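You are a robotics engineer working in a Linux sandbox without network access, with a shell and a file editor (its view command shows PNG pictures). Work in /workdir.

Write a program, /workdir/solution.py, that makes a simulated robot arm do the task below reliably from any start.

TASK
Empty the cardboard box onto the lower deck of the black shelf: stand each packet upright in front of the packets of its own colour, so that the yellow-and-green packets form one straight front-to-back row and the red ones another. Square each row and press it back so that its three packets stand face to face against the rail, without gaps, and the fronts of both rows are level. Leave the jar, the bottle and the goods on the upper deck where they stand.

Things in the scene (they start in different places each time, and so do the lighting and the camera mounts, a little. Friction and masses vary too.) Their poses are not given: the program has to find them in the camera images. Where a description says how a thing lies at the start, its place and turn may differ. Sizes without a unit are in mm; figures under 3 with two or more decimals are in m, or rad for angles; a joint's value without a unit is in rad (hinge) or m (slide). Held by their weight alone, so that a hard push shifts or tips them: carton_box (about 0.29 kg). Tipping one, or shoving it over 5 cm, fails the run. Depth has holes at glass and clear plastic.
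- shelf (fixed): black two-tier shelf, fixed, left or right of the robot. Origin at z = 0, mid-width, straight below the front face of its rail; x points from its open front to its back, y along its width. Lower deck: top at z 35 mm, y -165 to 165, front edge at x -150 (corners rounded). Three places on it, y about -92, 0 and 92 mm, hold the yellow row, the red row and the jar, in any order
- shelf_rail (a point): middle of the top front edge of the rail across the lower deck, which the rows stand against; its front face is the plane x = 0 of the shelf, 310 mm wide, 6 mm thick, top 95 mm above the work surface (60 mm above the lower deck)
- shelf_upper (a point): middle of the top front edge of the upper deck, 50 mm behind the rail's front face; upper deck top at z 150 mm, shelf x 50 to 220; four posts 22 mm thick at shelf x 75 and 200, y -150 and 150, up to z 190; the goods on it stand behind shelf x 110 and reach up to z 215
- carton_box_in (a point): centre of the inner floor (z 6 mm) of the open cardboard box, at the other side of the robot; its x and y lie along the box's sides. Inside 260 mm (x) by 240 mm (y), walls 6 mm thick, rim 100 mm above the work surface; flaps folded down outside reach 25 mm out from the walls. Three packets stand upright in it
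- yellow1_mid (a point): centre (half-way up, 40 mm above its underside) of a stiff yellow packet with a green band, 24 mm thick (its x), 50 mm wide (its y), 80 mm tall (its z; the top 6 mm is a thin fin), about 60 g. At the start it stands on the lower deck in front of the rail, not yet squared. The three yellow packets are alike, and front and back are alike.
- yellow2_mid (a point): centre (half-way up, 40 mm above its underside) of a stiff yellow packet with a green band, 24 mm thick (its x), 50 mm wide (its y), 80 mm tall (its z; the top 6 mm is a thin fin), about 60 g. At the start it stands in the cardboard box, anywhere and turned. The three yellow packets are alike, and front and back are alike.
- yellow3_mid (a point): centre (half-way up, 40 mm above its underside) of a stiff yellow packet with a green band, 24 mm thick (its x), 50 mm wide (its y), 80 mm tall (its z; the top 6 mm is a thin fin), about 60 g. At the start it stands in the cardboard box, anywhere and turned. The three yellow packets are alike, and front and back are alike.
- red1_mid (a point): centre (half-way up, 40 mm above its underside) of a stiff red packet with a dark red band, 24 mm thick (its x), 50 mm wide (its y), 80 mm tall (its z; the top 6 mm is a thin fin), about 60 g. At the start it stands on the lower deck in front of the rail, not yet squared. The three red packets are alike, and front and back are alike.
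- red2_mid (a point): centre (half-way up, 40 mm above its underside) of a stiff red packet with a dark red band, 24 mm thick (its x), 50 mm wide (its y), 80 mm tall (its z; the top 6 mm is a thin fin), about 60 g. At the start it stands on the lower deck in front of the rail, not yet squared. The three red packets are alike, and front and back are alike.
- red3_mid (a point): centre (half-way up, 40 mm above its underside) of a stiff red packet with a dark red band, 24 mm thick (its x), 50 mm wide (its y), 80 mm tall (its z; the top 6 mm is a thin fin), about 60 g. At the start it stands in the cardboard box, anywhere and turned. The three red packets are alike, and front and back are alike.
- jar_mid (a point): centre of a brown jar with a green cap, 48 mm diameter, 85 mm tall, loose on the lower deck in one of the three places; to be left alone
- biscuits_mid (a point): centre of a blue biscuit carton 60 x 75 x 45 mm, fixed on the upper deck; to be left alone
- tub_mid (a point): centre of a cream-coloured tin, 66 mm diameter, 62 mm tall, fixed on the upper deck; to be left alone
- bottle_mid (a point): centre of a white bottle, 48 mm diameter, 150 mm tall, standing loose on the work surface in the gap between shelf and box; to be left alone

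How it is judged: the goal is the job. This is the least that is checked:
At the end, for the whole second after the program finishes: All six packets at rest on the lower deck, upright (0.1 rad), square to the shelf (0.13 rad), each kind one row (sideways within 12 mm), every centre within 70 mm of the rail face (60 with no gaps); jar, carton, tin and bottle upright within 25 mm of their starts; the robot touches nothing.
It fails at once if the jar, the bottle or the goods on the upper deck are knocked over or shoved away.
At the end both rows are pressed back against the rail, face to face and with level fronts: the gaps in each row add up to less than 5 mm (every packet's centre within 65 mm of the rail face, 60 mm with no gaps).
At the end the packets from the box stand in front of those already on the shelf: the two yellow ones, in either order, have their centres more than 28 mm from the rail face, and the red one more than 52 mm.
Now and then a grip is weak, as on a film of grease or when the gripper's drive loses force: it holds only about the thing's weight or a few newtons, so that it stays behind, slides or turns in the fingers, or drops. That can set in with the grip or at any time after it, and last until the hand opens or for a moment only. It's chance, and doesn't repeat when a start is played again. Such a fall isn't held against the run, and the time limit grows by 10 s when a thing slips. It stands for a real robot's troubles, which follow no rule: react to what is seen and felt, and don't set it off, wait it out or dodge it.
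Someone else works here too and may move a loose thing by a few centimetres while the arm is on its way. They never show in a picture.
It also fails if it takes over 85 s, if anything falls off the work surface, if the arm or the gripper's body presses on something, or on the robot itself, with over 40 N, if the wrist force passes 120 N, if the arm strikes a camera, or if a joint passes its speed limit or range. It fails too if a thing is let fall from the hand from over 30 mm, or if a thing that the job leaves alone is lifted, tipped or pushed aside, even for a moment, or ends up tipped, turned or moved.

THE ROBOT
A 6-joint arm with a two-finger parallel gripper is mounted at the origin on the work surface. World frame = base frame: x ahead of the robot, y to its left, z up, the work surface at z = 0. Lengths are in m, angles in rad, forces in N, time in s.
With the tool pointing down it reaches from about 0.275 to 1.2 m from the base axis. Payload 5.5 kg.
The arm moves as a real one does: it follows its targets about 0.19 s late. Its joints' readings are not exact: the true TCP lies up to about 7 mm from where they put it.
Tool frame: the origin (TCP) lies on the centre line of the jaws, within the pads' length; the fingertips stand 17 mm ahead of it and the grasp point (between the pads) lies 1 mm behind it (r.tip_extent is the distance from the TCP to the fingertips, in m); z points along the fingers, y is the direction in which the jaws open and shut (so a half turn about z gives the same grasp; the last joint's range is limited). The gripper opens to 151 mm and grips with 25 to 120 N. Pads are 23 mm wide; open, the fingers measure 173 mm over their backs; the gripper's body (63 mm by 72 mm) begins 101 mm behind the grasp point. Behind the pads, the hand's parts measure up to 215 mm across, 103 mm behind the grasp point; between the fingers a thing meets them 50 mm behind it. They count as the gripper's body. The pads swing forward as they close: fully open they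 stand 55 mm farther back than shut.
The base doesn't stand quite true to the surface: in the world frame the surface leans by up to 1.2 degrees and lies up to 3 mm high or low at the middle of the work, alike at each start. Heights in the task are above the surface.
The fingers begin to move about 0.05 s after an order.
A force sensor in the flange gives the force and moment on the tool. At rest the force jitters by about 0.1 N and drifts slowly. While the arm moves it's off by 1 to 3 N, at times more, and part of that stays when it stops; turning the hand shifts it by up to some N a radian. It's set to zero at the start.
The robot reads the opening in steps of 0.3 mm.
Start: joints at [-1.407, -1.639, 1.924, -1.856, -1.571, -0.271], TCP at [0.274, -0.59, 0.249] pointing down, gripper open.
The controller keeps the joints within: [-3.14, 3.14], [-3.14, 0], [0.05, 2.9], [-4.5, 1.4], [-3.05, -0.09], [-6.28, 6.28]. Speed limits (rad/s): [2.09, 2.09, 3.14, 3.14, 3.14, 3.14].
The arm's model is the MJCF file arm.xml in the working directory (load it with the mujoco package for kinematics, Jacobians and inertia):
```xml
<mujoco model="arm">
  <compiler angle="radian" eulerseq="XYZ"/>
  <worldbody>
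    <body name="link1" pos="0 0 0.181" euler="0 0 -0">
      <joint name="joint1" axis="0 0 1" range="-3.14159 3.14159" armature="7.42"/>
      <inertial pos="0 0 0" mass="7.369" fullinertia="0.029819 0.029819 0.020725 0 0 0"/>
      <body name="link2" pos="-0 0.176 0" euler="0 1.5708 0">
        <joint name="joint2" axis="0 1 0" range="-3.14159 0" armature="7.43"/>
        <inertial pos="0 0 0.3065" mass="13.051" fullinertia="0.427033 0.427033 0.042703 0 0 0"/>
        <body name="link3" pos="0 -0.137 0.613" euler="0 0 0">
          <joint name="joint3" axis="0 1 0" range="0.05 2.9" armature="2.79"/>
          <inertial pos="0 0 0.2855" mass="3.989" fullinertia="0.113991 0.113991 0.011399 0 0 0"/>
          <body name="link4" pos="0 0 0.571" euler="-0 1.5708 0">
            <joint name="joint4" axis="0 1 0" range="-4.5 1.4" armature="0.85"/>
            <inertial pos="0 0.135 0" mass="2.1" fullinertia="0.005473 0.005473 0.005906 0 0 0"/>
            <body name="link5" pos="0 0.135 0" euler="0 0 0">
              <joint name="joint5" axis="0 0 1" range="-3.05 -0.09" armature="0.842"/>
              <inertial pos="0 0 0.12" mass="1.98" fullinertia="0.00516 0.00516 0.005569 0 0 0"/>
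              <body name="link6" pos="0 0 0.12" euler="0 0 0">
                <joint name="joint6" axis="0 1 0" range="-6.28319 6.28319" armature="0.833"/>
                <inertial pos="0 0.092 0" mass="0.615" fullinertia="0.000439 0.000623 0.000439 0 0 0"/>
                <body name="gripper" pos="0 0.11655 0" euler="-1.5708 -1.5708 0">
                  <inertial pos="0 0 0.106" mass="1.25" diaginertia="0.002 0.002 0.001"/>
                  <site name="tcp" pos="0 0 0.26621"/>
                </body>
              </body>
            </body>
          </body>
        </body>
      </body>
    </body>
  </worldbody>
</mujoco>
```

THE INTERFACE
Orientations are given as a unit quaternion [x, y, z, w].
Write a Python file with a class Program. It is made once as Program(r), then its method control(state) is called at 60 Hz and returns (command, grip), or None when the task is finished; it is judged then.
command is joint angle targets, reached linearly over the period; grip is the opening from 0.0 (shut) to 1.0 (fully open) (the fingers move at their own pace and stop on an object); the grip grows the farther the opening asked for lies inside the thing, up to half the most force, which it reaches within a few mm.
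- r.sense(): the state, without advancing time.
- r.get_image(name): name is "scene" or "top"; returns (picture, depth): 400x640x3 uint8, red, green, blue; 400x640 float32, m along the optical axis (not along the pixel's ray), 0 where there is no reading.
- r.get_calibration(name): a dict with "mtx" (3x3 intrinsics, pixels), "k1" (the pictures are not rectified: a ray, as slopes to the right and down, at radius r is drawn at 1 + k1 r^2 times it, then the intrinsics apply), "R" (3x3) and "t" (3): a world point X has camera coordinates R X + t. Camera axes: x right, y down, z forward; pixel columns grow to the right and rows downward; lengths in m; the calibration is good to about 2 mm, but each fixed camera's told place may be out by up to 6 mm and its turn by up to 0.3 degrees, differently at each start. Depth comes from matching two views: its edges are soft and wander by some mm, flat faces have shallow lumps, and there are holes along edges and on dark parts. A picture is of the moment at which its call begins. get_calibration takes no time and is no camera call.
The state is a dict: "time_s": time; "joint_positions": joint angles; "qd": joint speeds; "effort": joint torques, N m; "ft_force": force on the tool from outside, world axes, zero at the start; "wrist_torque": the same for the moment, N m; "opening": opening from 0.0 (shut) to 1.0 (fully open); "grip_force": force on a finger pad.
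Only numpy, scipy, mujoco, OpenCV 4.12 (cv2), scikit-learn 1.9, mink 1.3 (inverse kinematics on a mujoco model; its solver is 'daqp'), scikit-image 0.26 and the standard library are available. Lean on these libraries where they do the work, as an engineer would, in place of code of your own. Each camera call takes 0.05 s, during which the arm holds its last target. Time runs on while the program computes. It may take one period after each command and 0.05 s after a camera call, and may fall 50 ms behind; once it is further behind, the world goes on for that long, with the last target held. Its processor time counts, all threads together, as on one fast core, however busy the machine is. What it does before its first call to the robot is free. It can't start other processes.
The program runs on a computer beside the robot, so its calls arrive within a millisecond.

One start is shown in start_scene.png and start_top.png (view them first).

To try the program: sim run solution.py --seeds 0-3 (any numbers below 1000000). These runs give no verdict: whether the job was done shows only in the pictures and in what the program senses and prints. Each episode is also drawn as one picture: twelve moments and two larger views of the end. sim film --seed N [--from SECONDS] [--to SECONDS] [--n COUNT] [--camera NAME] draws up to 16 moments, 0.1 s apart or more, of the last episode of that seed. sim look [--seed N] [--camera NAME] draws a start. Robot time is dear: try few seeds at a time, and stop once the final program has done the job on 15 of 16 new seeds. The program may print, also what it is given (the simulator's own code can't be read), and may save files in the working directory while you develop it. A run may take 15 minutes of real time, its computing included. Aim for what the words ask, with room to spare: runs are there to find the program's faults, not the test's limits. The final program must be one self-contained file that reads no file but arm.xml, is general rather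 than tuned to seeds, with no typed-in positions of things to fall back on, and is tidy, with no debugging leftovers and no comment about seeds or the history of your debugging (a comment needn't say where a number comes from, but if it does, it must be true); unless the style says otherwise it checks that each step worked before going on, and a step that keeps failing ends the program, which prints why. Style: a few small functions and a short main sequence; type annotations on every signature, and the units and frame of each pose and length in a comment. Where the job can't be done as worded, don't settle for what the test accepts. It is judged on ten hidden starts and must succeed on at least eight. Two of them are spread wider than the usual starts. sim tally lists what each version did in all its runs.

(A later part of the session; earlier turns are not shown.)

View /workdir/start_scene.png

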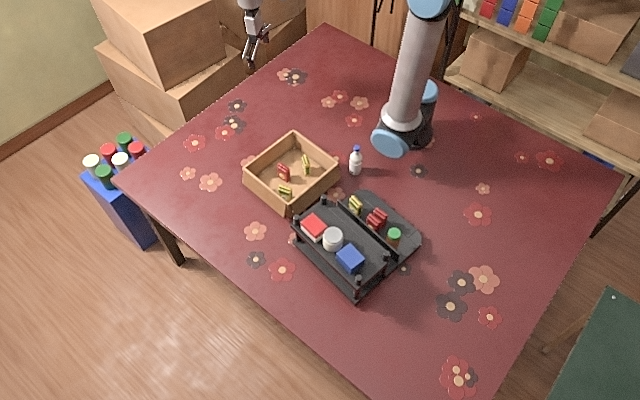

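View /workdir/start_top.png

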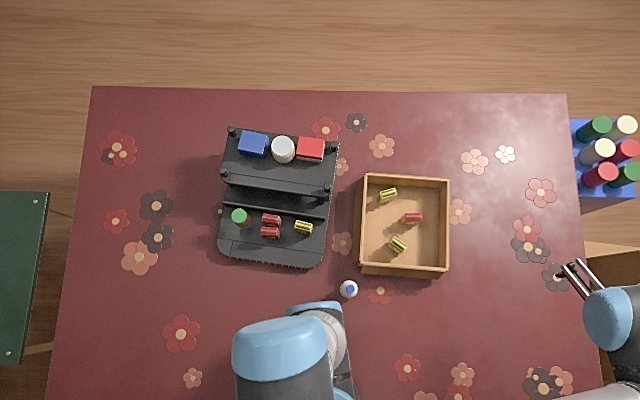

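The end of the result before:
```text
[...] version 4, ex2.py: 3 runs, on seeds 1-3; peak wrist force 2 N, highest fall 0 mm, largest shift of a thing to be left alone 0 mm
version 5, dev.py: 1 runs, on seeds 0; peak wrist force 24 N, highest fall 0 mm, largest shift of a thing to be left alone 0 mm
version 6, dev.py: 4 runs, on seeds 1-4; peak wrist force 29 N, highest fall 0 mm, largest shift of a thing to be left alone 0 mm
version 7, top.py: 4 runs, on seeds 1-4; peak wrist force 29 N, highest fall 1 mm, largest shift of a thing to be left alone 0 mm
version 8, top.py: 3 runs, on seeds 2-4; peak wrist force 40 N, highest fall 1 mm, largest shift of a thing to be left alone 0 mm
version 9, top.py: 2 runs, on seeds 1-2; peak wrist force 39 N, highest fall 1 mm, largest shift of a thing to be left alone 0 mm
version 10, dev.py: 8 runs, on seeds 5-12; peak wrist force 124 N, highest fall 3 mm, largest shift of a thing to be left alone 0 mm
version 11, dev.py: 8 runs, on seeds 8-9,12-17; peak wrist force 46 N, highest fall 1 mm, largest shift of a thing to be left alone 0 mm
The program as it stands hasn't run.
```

```bash
cd /workdir && sed -n 244,336p part2.py; tail -60 o.txt | cut -c1-200
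```

```text
        rotation = mink.SO3.from_matrix(self.surface.axes @ tool.axes)
        self.task.set_target(mink.SE3.from_rotation_and_translation(rotation, self.surface.outer(tool.centre)))
        self.kinematics.update(joints)
        for _ in range(15):
            step = mink.solve_ik(self.kinematics, [self.task], 1.0, "daqp", damping=1e-8)
            self.kinematics.integrate_inplace(step, 1.0)
            if np.abs(self.task.compute_error(self.kinematics)).max() < 2e-5:
                return self.kinematics.q.copy()
        raise Failure(f"the arm cannot reach the pose {pose.round(3)}")

    def nearest(self, pose: Array, either_way: bool = True) -> Array:
        """The same pose, or with `either_way` the same with the fingers swapped, that needs least turning."""
        options = [swapped(pose, k) for k in range(-6, 7, 1 if either_way else 2)]
        return min((o for o in options if abs(o[3]) < 4.0), key=lambda option: abs(option[3] - self.pose[3]))

    def move(self, goal: Array, speed: float = 0.8, accel: float = 2.5, via: Array | None = None,
             stop: Callable[[], bool] = bool) -> Steps:
        """Send the hand to a pose, at most this fast (m/s, m/s2). Returns False if `stop` fired on the way."""
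        via = (self.pose + goal) / 2 if via is None else via
        poses = curve(self.pose, via, goal, 4 + int(np.linalg.norm((goal - self.pose) * (25, 25, 25, 3, 6))))
        knots = np.linspace(0, 1, len(poses))
        path = CubicSpline(knots, list(itertools.accumulate(poses[1:], lambda q, p: self.solve(p, q), initial=self.joints)))
        u = np.linspace(0, 1, 50)
        share, rate = (1 - np.cos(np.pi * u)) / 2, np.pi / 2 * np.sin(np.pi * u)
        length = np.linalg.norm(np.diff(poses[:, :3], axis=0), axis=1).sum()
        duration = max(0.15, 1.57 * length / speed, np.sqrt(4.93 * length / accel),
                       (np.abs(path(share, 1)) * rate[:, None] / JOINT_SPEEDS).max())
        poses = CubicSpline(knots, poses)
        for share in (1 - np.cos(np.linspace(0, np.pi, int(duration * RATE) + 2)[1:])) / 2:
            if stop():
                return False
            self.joints, self.pose = path(share), poses(share)
            yield
        return True

    def swing(self, goal: Array) -> Steps:
        """Move to a pose, bowing outwards if the straight way passes too close to the base."""
        vias = [(self.pose + goal) / 2 + (bow, 0, 0, 0, 0) for bow in np.linspace(0, 0.4, 9)]
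        wide = (via for via in vias if np.linalg.norm(curve(self.pose, via, goal, 20)[:, :2], axis=1).min() > 0.31)
        yield from self.move(goal, via=next(wide, vias[2]))

    def arrive(self, tolerance: float = 0.0005, stop: Callable[[], bool] = bool) -> Steps:
        """Wait for the lagging arm to catch up with its orders. Returns False if `stop` fired first."""
        for _ in range(RATE):
            if stop():
                return False
            if np.abs(self.state["joint_positions"] - self.joints) @ (0.6, 0.6, 0.6, 0.3, 0.3, 0.03) < tolerance:
                break
            yield
        return True

    def pushed(self, direction: Array, force: float) -> Callable[[], bool]:
        """A test for whether, from now on, the hand meets this much force when going in `direction`."""
        idle = self.state["ft_force"] @ direction
        return lambda: idle - self.state["ft_force"] @ direction > force

    def recoil(self, direction: Array, jerk: float, rest: float) -> Steps:
        """Cut a contact short by ordering the hand `jerk` back, then rest it `rest` back. Returns the TCP at contact."""
        contact = self.tool().centre
        for back, periods in ((jerk, 5), (rest, 1)):
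            self.pose = np.r_[contact - back * direction, self.pose[3:]]
            self.joints = self.solve(self.pose, self.joints)
            for _ in range(periods):
                yield
        return contact

    def probe(self, goal: Array, speed: float, force: float = 8.0, rest: float = 0.002) -> Steps:
        """Move straight to a pose unless something is in the way. Returns the TCP at contact, or None."""
        direction = (goal - self.pose)[:3] / np.linalg.norm((goal - self.pose)[:3])
        touched = self.pushed(direction, force)
        if (yield from self.move(goal, speed, 1.0, stop=touched)) and (yield from self.arrive(0.001, touched)):
            return None
        return (yield from self.recoil(direction, 0.010, rest))

    def creep(self, direction: Array, distance: float, force: float, rest: float = 0.002) -> Steps:
        """Feel along `direction` at 9 mm/s for a contact. Returns the TCP at contact, or None."""
        touched, step = self.pushed(direction, force), 0.009 / RATE
        for _ in range(int(distance / step)):
            if touched():
                return (yield from self.recoil(direction, 0.005, rest))
            self.pose = self.pose + np.r_[step * direction, 0, 0]
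            self.joints = self.solve(self.pose, self.joints)
            yield
        return None

    def jaws(self, opening: float) -> Steps:
        """Order an opening and wait until the fingers have reached it or stopped on something."""
        self.opening, gaps = opening, []
        while len(gaps) < 2 * RATE and abs(self.gap - opening) > 0.001 and (len(gaps) < 12 or np.ptp(gaps[-6:]) > 0.0004):
            gaps.append(self.gap)
            yield

    def rise(self, height: float = TRAVEL_Z) -> Steps:
    42.4   put [-88.2  -4.1  91. ] dz -1.0 gap 49.8 F 17
    44.1 yS(-87.3 -92.8 -1) yS(-53.6 -92.4 -0) yS(-20.6 -91.4 1) rS(-85.8 -4.1 1) rS(-53.8 -4.1 2) rS(-20.4 -3.6 1) | [531 484] [485   5] [ 524 -260]
    press -69.44084372927806
    press -69.397229023721
    55.6 yS(-58.3 -92.7 -0) yS(-34.4 -92.3 -0) yS(-10.5 -92.1 -1) rS(-58.0 -5.1 0) rS(-34.1 -4.7 0) rS(-9.7 -4.2 1) | [531 485] [484   4] [ 524 -260]
    Done: both rows stand square against the rail.
    end 55.6
seed 16: ran (63.5 s, 1.33 s of it while the program computed)
  peaks (forces smoothed over 0.04 s; joint_speed as a share of its limit): {'wrist_N': 23.21, 'joint_speed': 0.68}
  printed:
    id 872
    7.9 cal [3.6 8.  0.7] dz -1.8 shelf [ 491.2 -273.3] -2.7
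    9.7 yS(-36.5 88.7 -6) yw(570.6 213.1 41) yw(410.8 294.9 54) rS(-59.4 -97.9 -3) rS(-23.4 -97.0 -2) rw(530.3 321.9 -85) | [ 467 -268] [364  -9] [494 245]
    9.7   plan yellow [570.6 213.1  62. ] tilt 0.00 lean 0.00 w 50 open 74 room 16.8
    13.3   picked gap 48.8 F 63 True
    18.1   put [-73.   88.7  91. ] dz -0.4 gap 49.8 F 26
    20.6 yS(-71.4 88.1 2) yS(-36.4 88.5 -7) yw(410.7 294.9 54) rS(-59.3 -97.9 -3) rS(-23.4 -96.9 -1) rw(530.4 321.9 -85) | [ 465 -269] [364 -10] [494 246]
    20.6   plan yellow [410.7 294.9  62. ] tilt 0.00 lean 0.00 w 50 open 74 room 10.2
    24.2   picked gap 49.8 F 62 True
    29.1   put [-106.4   88.3   91. ] dz -0.0 gap 50.5 F 35
    31.6 yS(-105.5 88.1 7) yS(-71.8 88.2 1) yS(-36.5 88.4 -8) rS(-59.3 -97.9 -3) rS(-23.3 -96.9 -2) rw(530.3 321.9 -85) | [ 465 -270] [364 -10] [494 245]
    31.6   plan red [530.3 321.9  62. ] tilt 0.00 lean 0.00 w 50 open 74 room 18.9
    35.8   picked gap 48.8 F 63 True
    41.5   put [-94.5 -97.4  91. ] dz -0.4 gap 49.8 F 16
    44.4 yS(-105.5 88.1 7) yS(-71.8 88.2 1) yS(-36.5 88.4 -7) rS(-95.1 -96.9 -2) rS(-59.7 -98.0 -3) rS(-23.4 -97.0 -2) | [ 466 -269] [363 -10] [493 246]
    press -71.31946800621563
    press -73.5516618805756
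    61.9 yS(-63.3 87.5 -0) yS(-39.0 88.4 0) yS(-14.3 89.0 3) rS(-59.6 -97.0 -2) rS(-35.7 -98.0 -2) rS(-11.2 -97.1 -1) | [ 466 -269] [364 -10] [493 246]
    Done: both rows stand square against the rail.
    end 61.9
seed 17: ran (57.48 s, 1.43 s of it while the program computed)
  peaks (forces smoothed over 0.04 s; joint_speed as a share of its limit): {'wrist_N': 24.55, 'joint_speed': 0.68}
  printed:
    id 329
    7.3 cal [ 6.5 -3.5  4.3] dz -0.9 shelf [567.3 254.9] -3.7
    8.3 yS(-30.3 -3.6 -1) yw(631.9 -307.5 27) yw(558.5 -279.4 -34) rS(-64.5 91.6 -2) rS(-28.3 94.6 4) rw(492.9 -361.0 -48) | [538 164] [409   2] [ 562 -289]
    8.3   plan yellow [ 631.9 -307.5   62. ] tilt 0.00 lean 0.00 w 50 open 74 room 18.0
    13.0   picked gap 48.8 F 63 True
    18.0   put [-64.8  -3.6  91. ] dz -0.2 gap 49.8 F 33
    19.6 yS(-62.7 -4.6 4) yS(-31.0 -3.2 1) yw(558.2 -279.7 -34) rS(-64.5 91.7 -3) rS(-28.4 94.3 3) rw(493.0 -361.1 -48) | [540 165] [408   2] [ 562 -289]
    19.6   plan yellow [ 558.2 -279.7   62. ] tilt 0.00 lean 0.00 w 50 open 74 room 28.3
    24.4   picked gap 48.4 F 63 True
    29.9   put [-98.5  -3.9  91. ] dz -0.2 gap 49.5 F 29
    31.5 yS(-97.9 -5.5 -2) yS(-64.7 -4.2 4) yS(-30.8 -2.5 1) rS(-64.6 91.5 -3) rS(-28.2 94.5 4) rw(493.0 -361.1 -49) | [539 165] [408   2] [ 562 -289]
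    31.5   plan red [ 493.  -361.1   62. ] tilt 0.00 lean 0.00 w 50 open 74 room 7.6
    36.4   picked gap 48.8 F 63 True
    42.5   put [-99.7  93.   91. ] dz 6.0 gap 49.1 F 34
    44.1 yS(-98.0 -5.6 -2) yS(-64.8 -4.4 4) yS(-30.7 -2.6 1) rS(-96.3 93.3 1) rS(-65.0 91.9 -2) rS(-28.3 94.9 4) | [540 165] [409   3] [ 561 -289]
    press -71.5381456659375
    press -71.76029068203863
    55.8 yS(-57.8 -5.5 0) yS(-33.9 -6.1 0) yS(-10.0 -3.1 0) rS(-58.5 92.8 2) rS(-34.4 91.9 2) rS(-10.2 94.0 2) | [540 165] [408   2] [ 561 -289]
    Done: both rows stand square against the rail.
    end 55.8
seed 12 drawn, picture: /workdir/pics/film_43_12.png
seed 13 drawn, picture: /workdir/pics/film_43_13.png
seed 14 drawn, picture: /workdir/pics/film_43_14.png
seed 15 drawn, picture: /workdir/pics/film_43_15.png
seed 16 drawn, picture: /workdir/pics/film_43_16.png
seed 17 drawn, picture: /workdir/pics/film_43_17.png
6 run
```

```bash
cd /workdir && cut -c1-175 o.txt | grep -v 'plan\|drawn\|printed' | head -80
```

```text
seed 8: ran (57.75 s, 1.5 s of it while the program computed)
  peaks (forces smoothed over 0.04 s; joint_speed as a share of its limit): {'wrist_N': 30.18, 'joint_speed': 0.68}
    id 647
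    9.0 cal [-0.3  5.5 -0.8] dz -0.1 shelf [441.9 313.6] 5.0
    9.8 yS(-27.6 -93.7 -4) yw(530.1 -305.8 65) yw(453.0 -311.5 -11) rS(-65.2 94.7 -8) rS(-27.9 94.2 -1) rw(388.0 -327.0 -29) | [412 314] [364  -9] [ 469 -315]
    14.6   picked gap 48.4 F 63 True
    19.3   put [-63.2 -93.7  91. ] dz 1.1 gap 49.5 F 27
    20.8 yS(-61.3 -95.5 -3) yS(-27.9 -93.8 -5) yw(452.9 -311.6 -11) rS(-65.2 94.6 -8) rS(-27.8 94.2 -2) rw(388.1 -327.0 -29) | [413 314] [364 -10] [ 469 -315]
    25.6   picked gap 48.4 F 63 True
    30.6   put [-96.6 -94.7  91. ] dz 0.5 gap 49.8 F 15
    32.0 yS(-96.2 -96.1 1) yS(-61.9 -94.6 -2) yS(-27.8 -93.5 -5) rS(-65.2 94.4 -8) rS(-27.8 94.2 -2) rw(388.2 -327.1 -28) | [413 313] [364 -10] [ 470 -315]
    36.9   picked gap 48.4 F 63 True
    43.0   put [-102.5   94.3   91. ] dz 1.9 gap 49.5 F 27
    44.5 yS(-96.1 -96.2 0) yS(-61.8 -94.8 -2) yS(-27.8 -93.6 -5) rS(-100.7 95.1 1) rS(-65.4 94.7 -8) rS(-27.7 94.3 -2) | [411 313] [364 -10] [ 469 -315]
    press -71.47210566052371
    press -71.93130967572024
    56.1 yS(-58.2 -94.8 -0) yS(-34.3 -95.5 -0) yS(-10.3 -93.3 0) rS(-58.7 95.8 -1) rS(-34.7 95.3 -1) rS(-10.3 92.9 -3) | [412 314] [364 -10] [ 469 -315]
    Done: both rows stand square against the rail.
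    end 56.1
seed 9: stopped at 50.15 s: the arm or the gripper's body pressed on something with over 40 N (50.15 s, 1.18 s of it while the program computed)
  peaks (forces smoothed over 0.04 s; joint_speed as a share of its limit): {'wrist_N': 45.61, 'joint_speed': 0.69}
    id 230
    7.8 cal [-7.3 -0.3  1.1] dz -0.6 shelf [ 469.5 -354.6] 4.4
    9.8 yS(-23.0 5.7 -10) yw(503.1 213.4 -19) yw(381.1 224.1 26) rS(-59.6 -87.1 1) rS(-26.6 -91.4 -5) rw(429.7 159.4 84) | [ 435 -262] [405 -65] [444 198]
    13.8   picked gap 48.4 F 63 True
    19.2   put [-61.1   5.7  91. ] dz 1.4 gap 49.5 F 27
    22.1 yS(-61.5 7.6 -2) yS(-23.1 5.4 -11) yw(381.1 224.0 26) rS(-59.5 -87.3 2) rS(-26.6 -91.0 -5) rw(429.8 159.4 84) | [ 434 -262] [403 -65] [443 198]
    25.5   picked gap 48.4 F 63 True
    30.9   put [-96.3   6.5  91. ] dz 1.5 gap 49.5 F 27
    33.8 yS(-93.5 7.0 -1) yS(-61.7 7.6 -3) yS(-23.1 5.4 -11) rS(-59.5 -87.3 1) rS(-26.6 -91.2 -5) rw(429.8 159.5 84) | [ 435 -263] [403 -64] [443 198]
    38.0   picked gap 48.4 F 62 True
    43.9   put [-94.1 -89.2  91. ] dz 1.9 gap 49.5 F 27
    47.0 yS(-93.8 7.0 -2) yS(-61.6 8.0 -2) yS(-23.1 5.4 -11) rS(-92.2 -88.2 -1) rS(-59.7 -87.4 0) rS(-26.6 -91.3 -6) | [ 433 -262] [403 -65] [444 198]
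2 run
seed 12: ran (79.06 s, 1.94 s of it while the program computed)
  peaks (forces smoothed over 0.04 s; joint_speed as a share of its limit): {'wrist_N': 26.08, 'joint_speed': 0.69}
    id 568
    7.7 cal [-0.4 -0.9  2.9] dz -1.6 shelf [ 602.9 -158.4] -4.9
    9.2 yS(-22.6 -98.1 -7) yw(624.8 284.2 5) yw(469.7 297.5 -52) rS(-62.1 0.4 -2) rS(-30.4 -2.2 -1) rw(551.8 347.6 81) | [586 -68] [565  92] [548 318]
    13.0   picked gap 48.8 F 62 True
    18.0   put [-59.5 -98.1  91. ] dz 0.6 gap 49.8 F 31
    20.7 yS(-59.4 -97.1 6) yS(-22.0 -98.1 -8) yw(469.8 297.7 -52) rS(-61.9 0.2 -3) rS(-30.2 -2.4 -1) rw(551.8 347.5 81) | [587 -67] [566  92] [548 318]
    25.4   picked gap 48.4 F 63 True
    30.3   put [-96.  -97.6  91. ] dz 0.5 gap 49.5 F 29
    32.9 yS(-96.8 -97.3 2) yS(-58.6 -97.8 1) yS(-22.2 -98.1 -9) rS(-61.8 0.1 -3) rS(-30.3 -2.5 -1) rw(552.0 347.4 82) | [586 -69] [565  92] [548 318]
    36.9   picked gap 48.8 F 62 True
    41.6   put [-97.1  -1.2  91. ] dz 0.3 gap 49.8 F 29
    44.1 yS(-96.8 -98.2 3) yS(-58.7 -97.9 1) yS(-22.2 -98.1 -9) rS(-97.0 -0.2 1) rS(-62.2 0.2 -3) rS(-30.4 -2.4 -1) | [587 -69] [566  92] [548 318]
    press -69.8299835585492
    press -70.26436735118185
    59.3 yS(-64.1 -95.6 0) yS(-38.5 -97.6 -0) yS(-11.3 -96.9 1) rS(-60.5 0.4 2) rS(-35.3 0.3 3) rS(-11.0 -2.6 1) | [587 -68] [564  94] [548 318]
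    press -69.78725876617604
    68.3 yS(-64.2 -95.9 1) yS(-38.4 -97.5 -0) yS(-11.2 -96.7 0) rS(-60.6 0.5 2) rS(-35.4 0.3 3) rS(-11.1 -2.5 2) | [585 -69] [565  90] [548 318]
    press -69.79317070168572
    77.4 yS(-64.0 -96.0 1) yS(-38.5 -97.4 -0) yS(-11.3 -96.6 0) rS(-60.5 0.4 2) rS(-35.4 0.4 3) rS(-11.0 -2.6 2) | [587 -68] [563  92] [549 318]
    Done: both rows stand square against the rail.
    end 77.4
seed 13: ran (62.98 s, 1.37 s of it while the program computed)
  peaks (forces smoothed over 0.04 s; joint_speed as a share of its limit): {'wrist_N': 27.68, 'joint_speed': 0.68}
    id 502
    8.1 cal [-4.1 -0.3  0.4] dz -1.6 shelf [ 532.4 -233. ] 3.2
    9.9 yS(-27.7 -3.2 -8) yw(564.9 185.1 -21) yw(411.1 227.6 -40) rS(-61.7 -87.3 0) rS(-26.3 -91.7 -5) rw(479.5 203.9 43) | [ 502 -143] [403 -10] [489 239]
    13.9   picked gap 48.4 F 63 True
    19.0   put [-64.8  -3.2  91. ] dz 0.2 gap 49.5 F 29
    21.6 yS(-65.1 -3.6 1) yS(-28.0 -3.4 -9) yw(411.0 227.5 -40) rS(-61.7 -87.7 0) rS(-26.4 -91.6 -5) rw(479.7 203.9 43) | [ 502 -143] [404 -10] [488 239]
    25.1   picked gap 48.4 F 63 True
    30.7   put [-99.5  -3.5  91. ] dz -0.0 gap 49.5 F 28
    33.4 yS(-99.2 -4.9 -1) yS(-65.4 -3.6 -0) yS(-28.0 -3.5 -9) rS(-61.7 -87.7 0) rS(-26.4 -91.7 -5) rw(479.7 204.0 43) | [ 502 -144] [404 -10] [489 239]
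    37.0   picked gap 48.8 F 62 True
    42.4   put [-95.9 -89.7  91. ] dz 0.2 gap 49.8 F 24
    45.2 yS(-99.3 -5.0 -2) yS(-65.4 -3.5 -1) yS(-28.0 -3.4 -9) rS(-93.5 -90.8 -0) rS(-61.8 -87.9 -1) rS(-26.5 -91.7 -5) | [ 502 -145] [405 -10] [489 239]
    press -71.37705109426173
    press -72.25978677543215
    61.3 yS(-60.5 -3.9 -0) yS(-36.3 -3.1 -0) yS(-11.8 -2.4 2) rS(-59.2 -90.7 1) rS(-34.7 -87.3 0) rS(-10.2 -91.4 -0) | [ 502 -144] [403 -10] [489 239]
    Done: both rows stand square against the rail.
    end 61.3
seed 14: ran (61.06 s, 1.38 s of it while the program computed)
  peaks (forces smoothed over 0.04 s; joint_speed as a share of its limit): {'wrist_N': 27.66, 'joint_speed': 0.68}
    id 681
    8.2 cal [ 2.5 -2.2  0. ] dz -1.0 shelf [ 498.3 -145.6] 6.0
```

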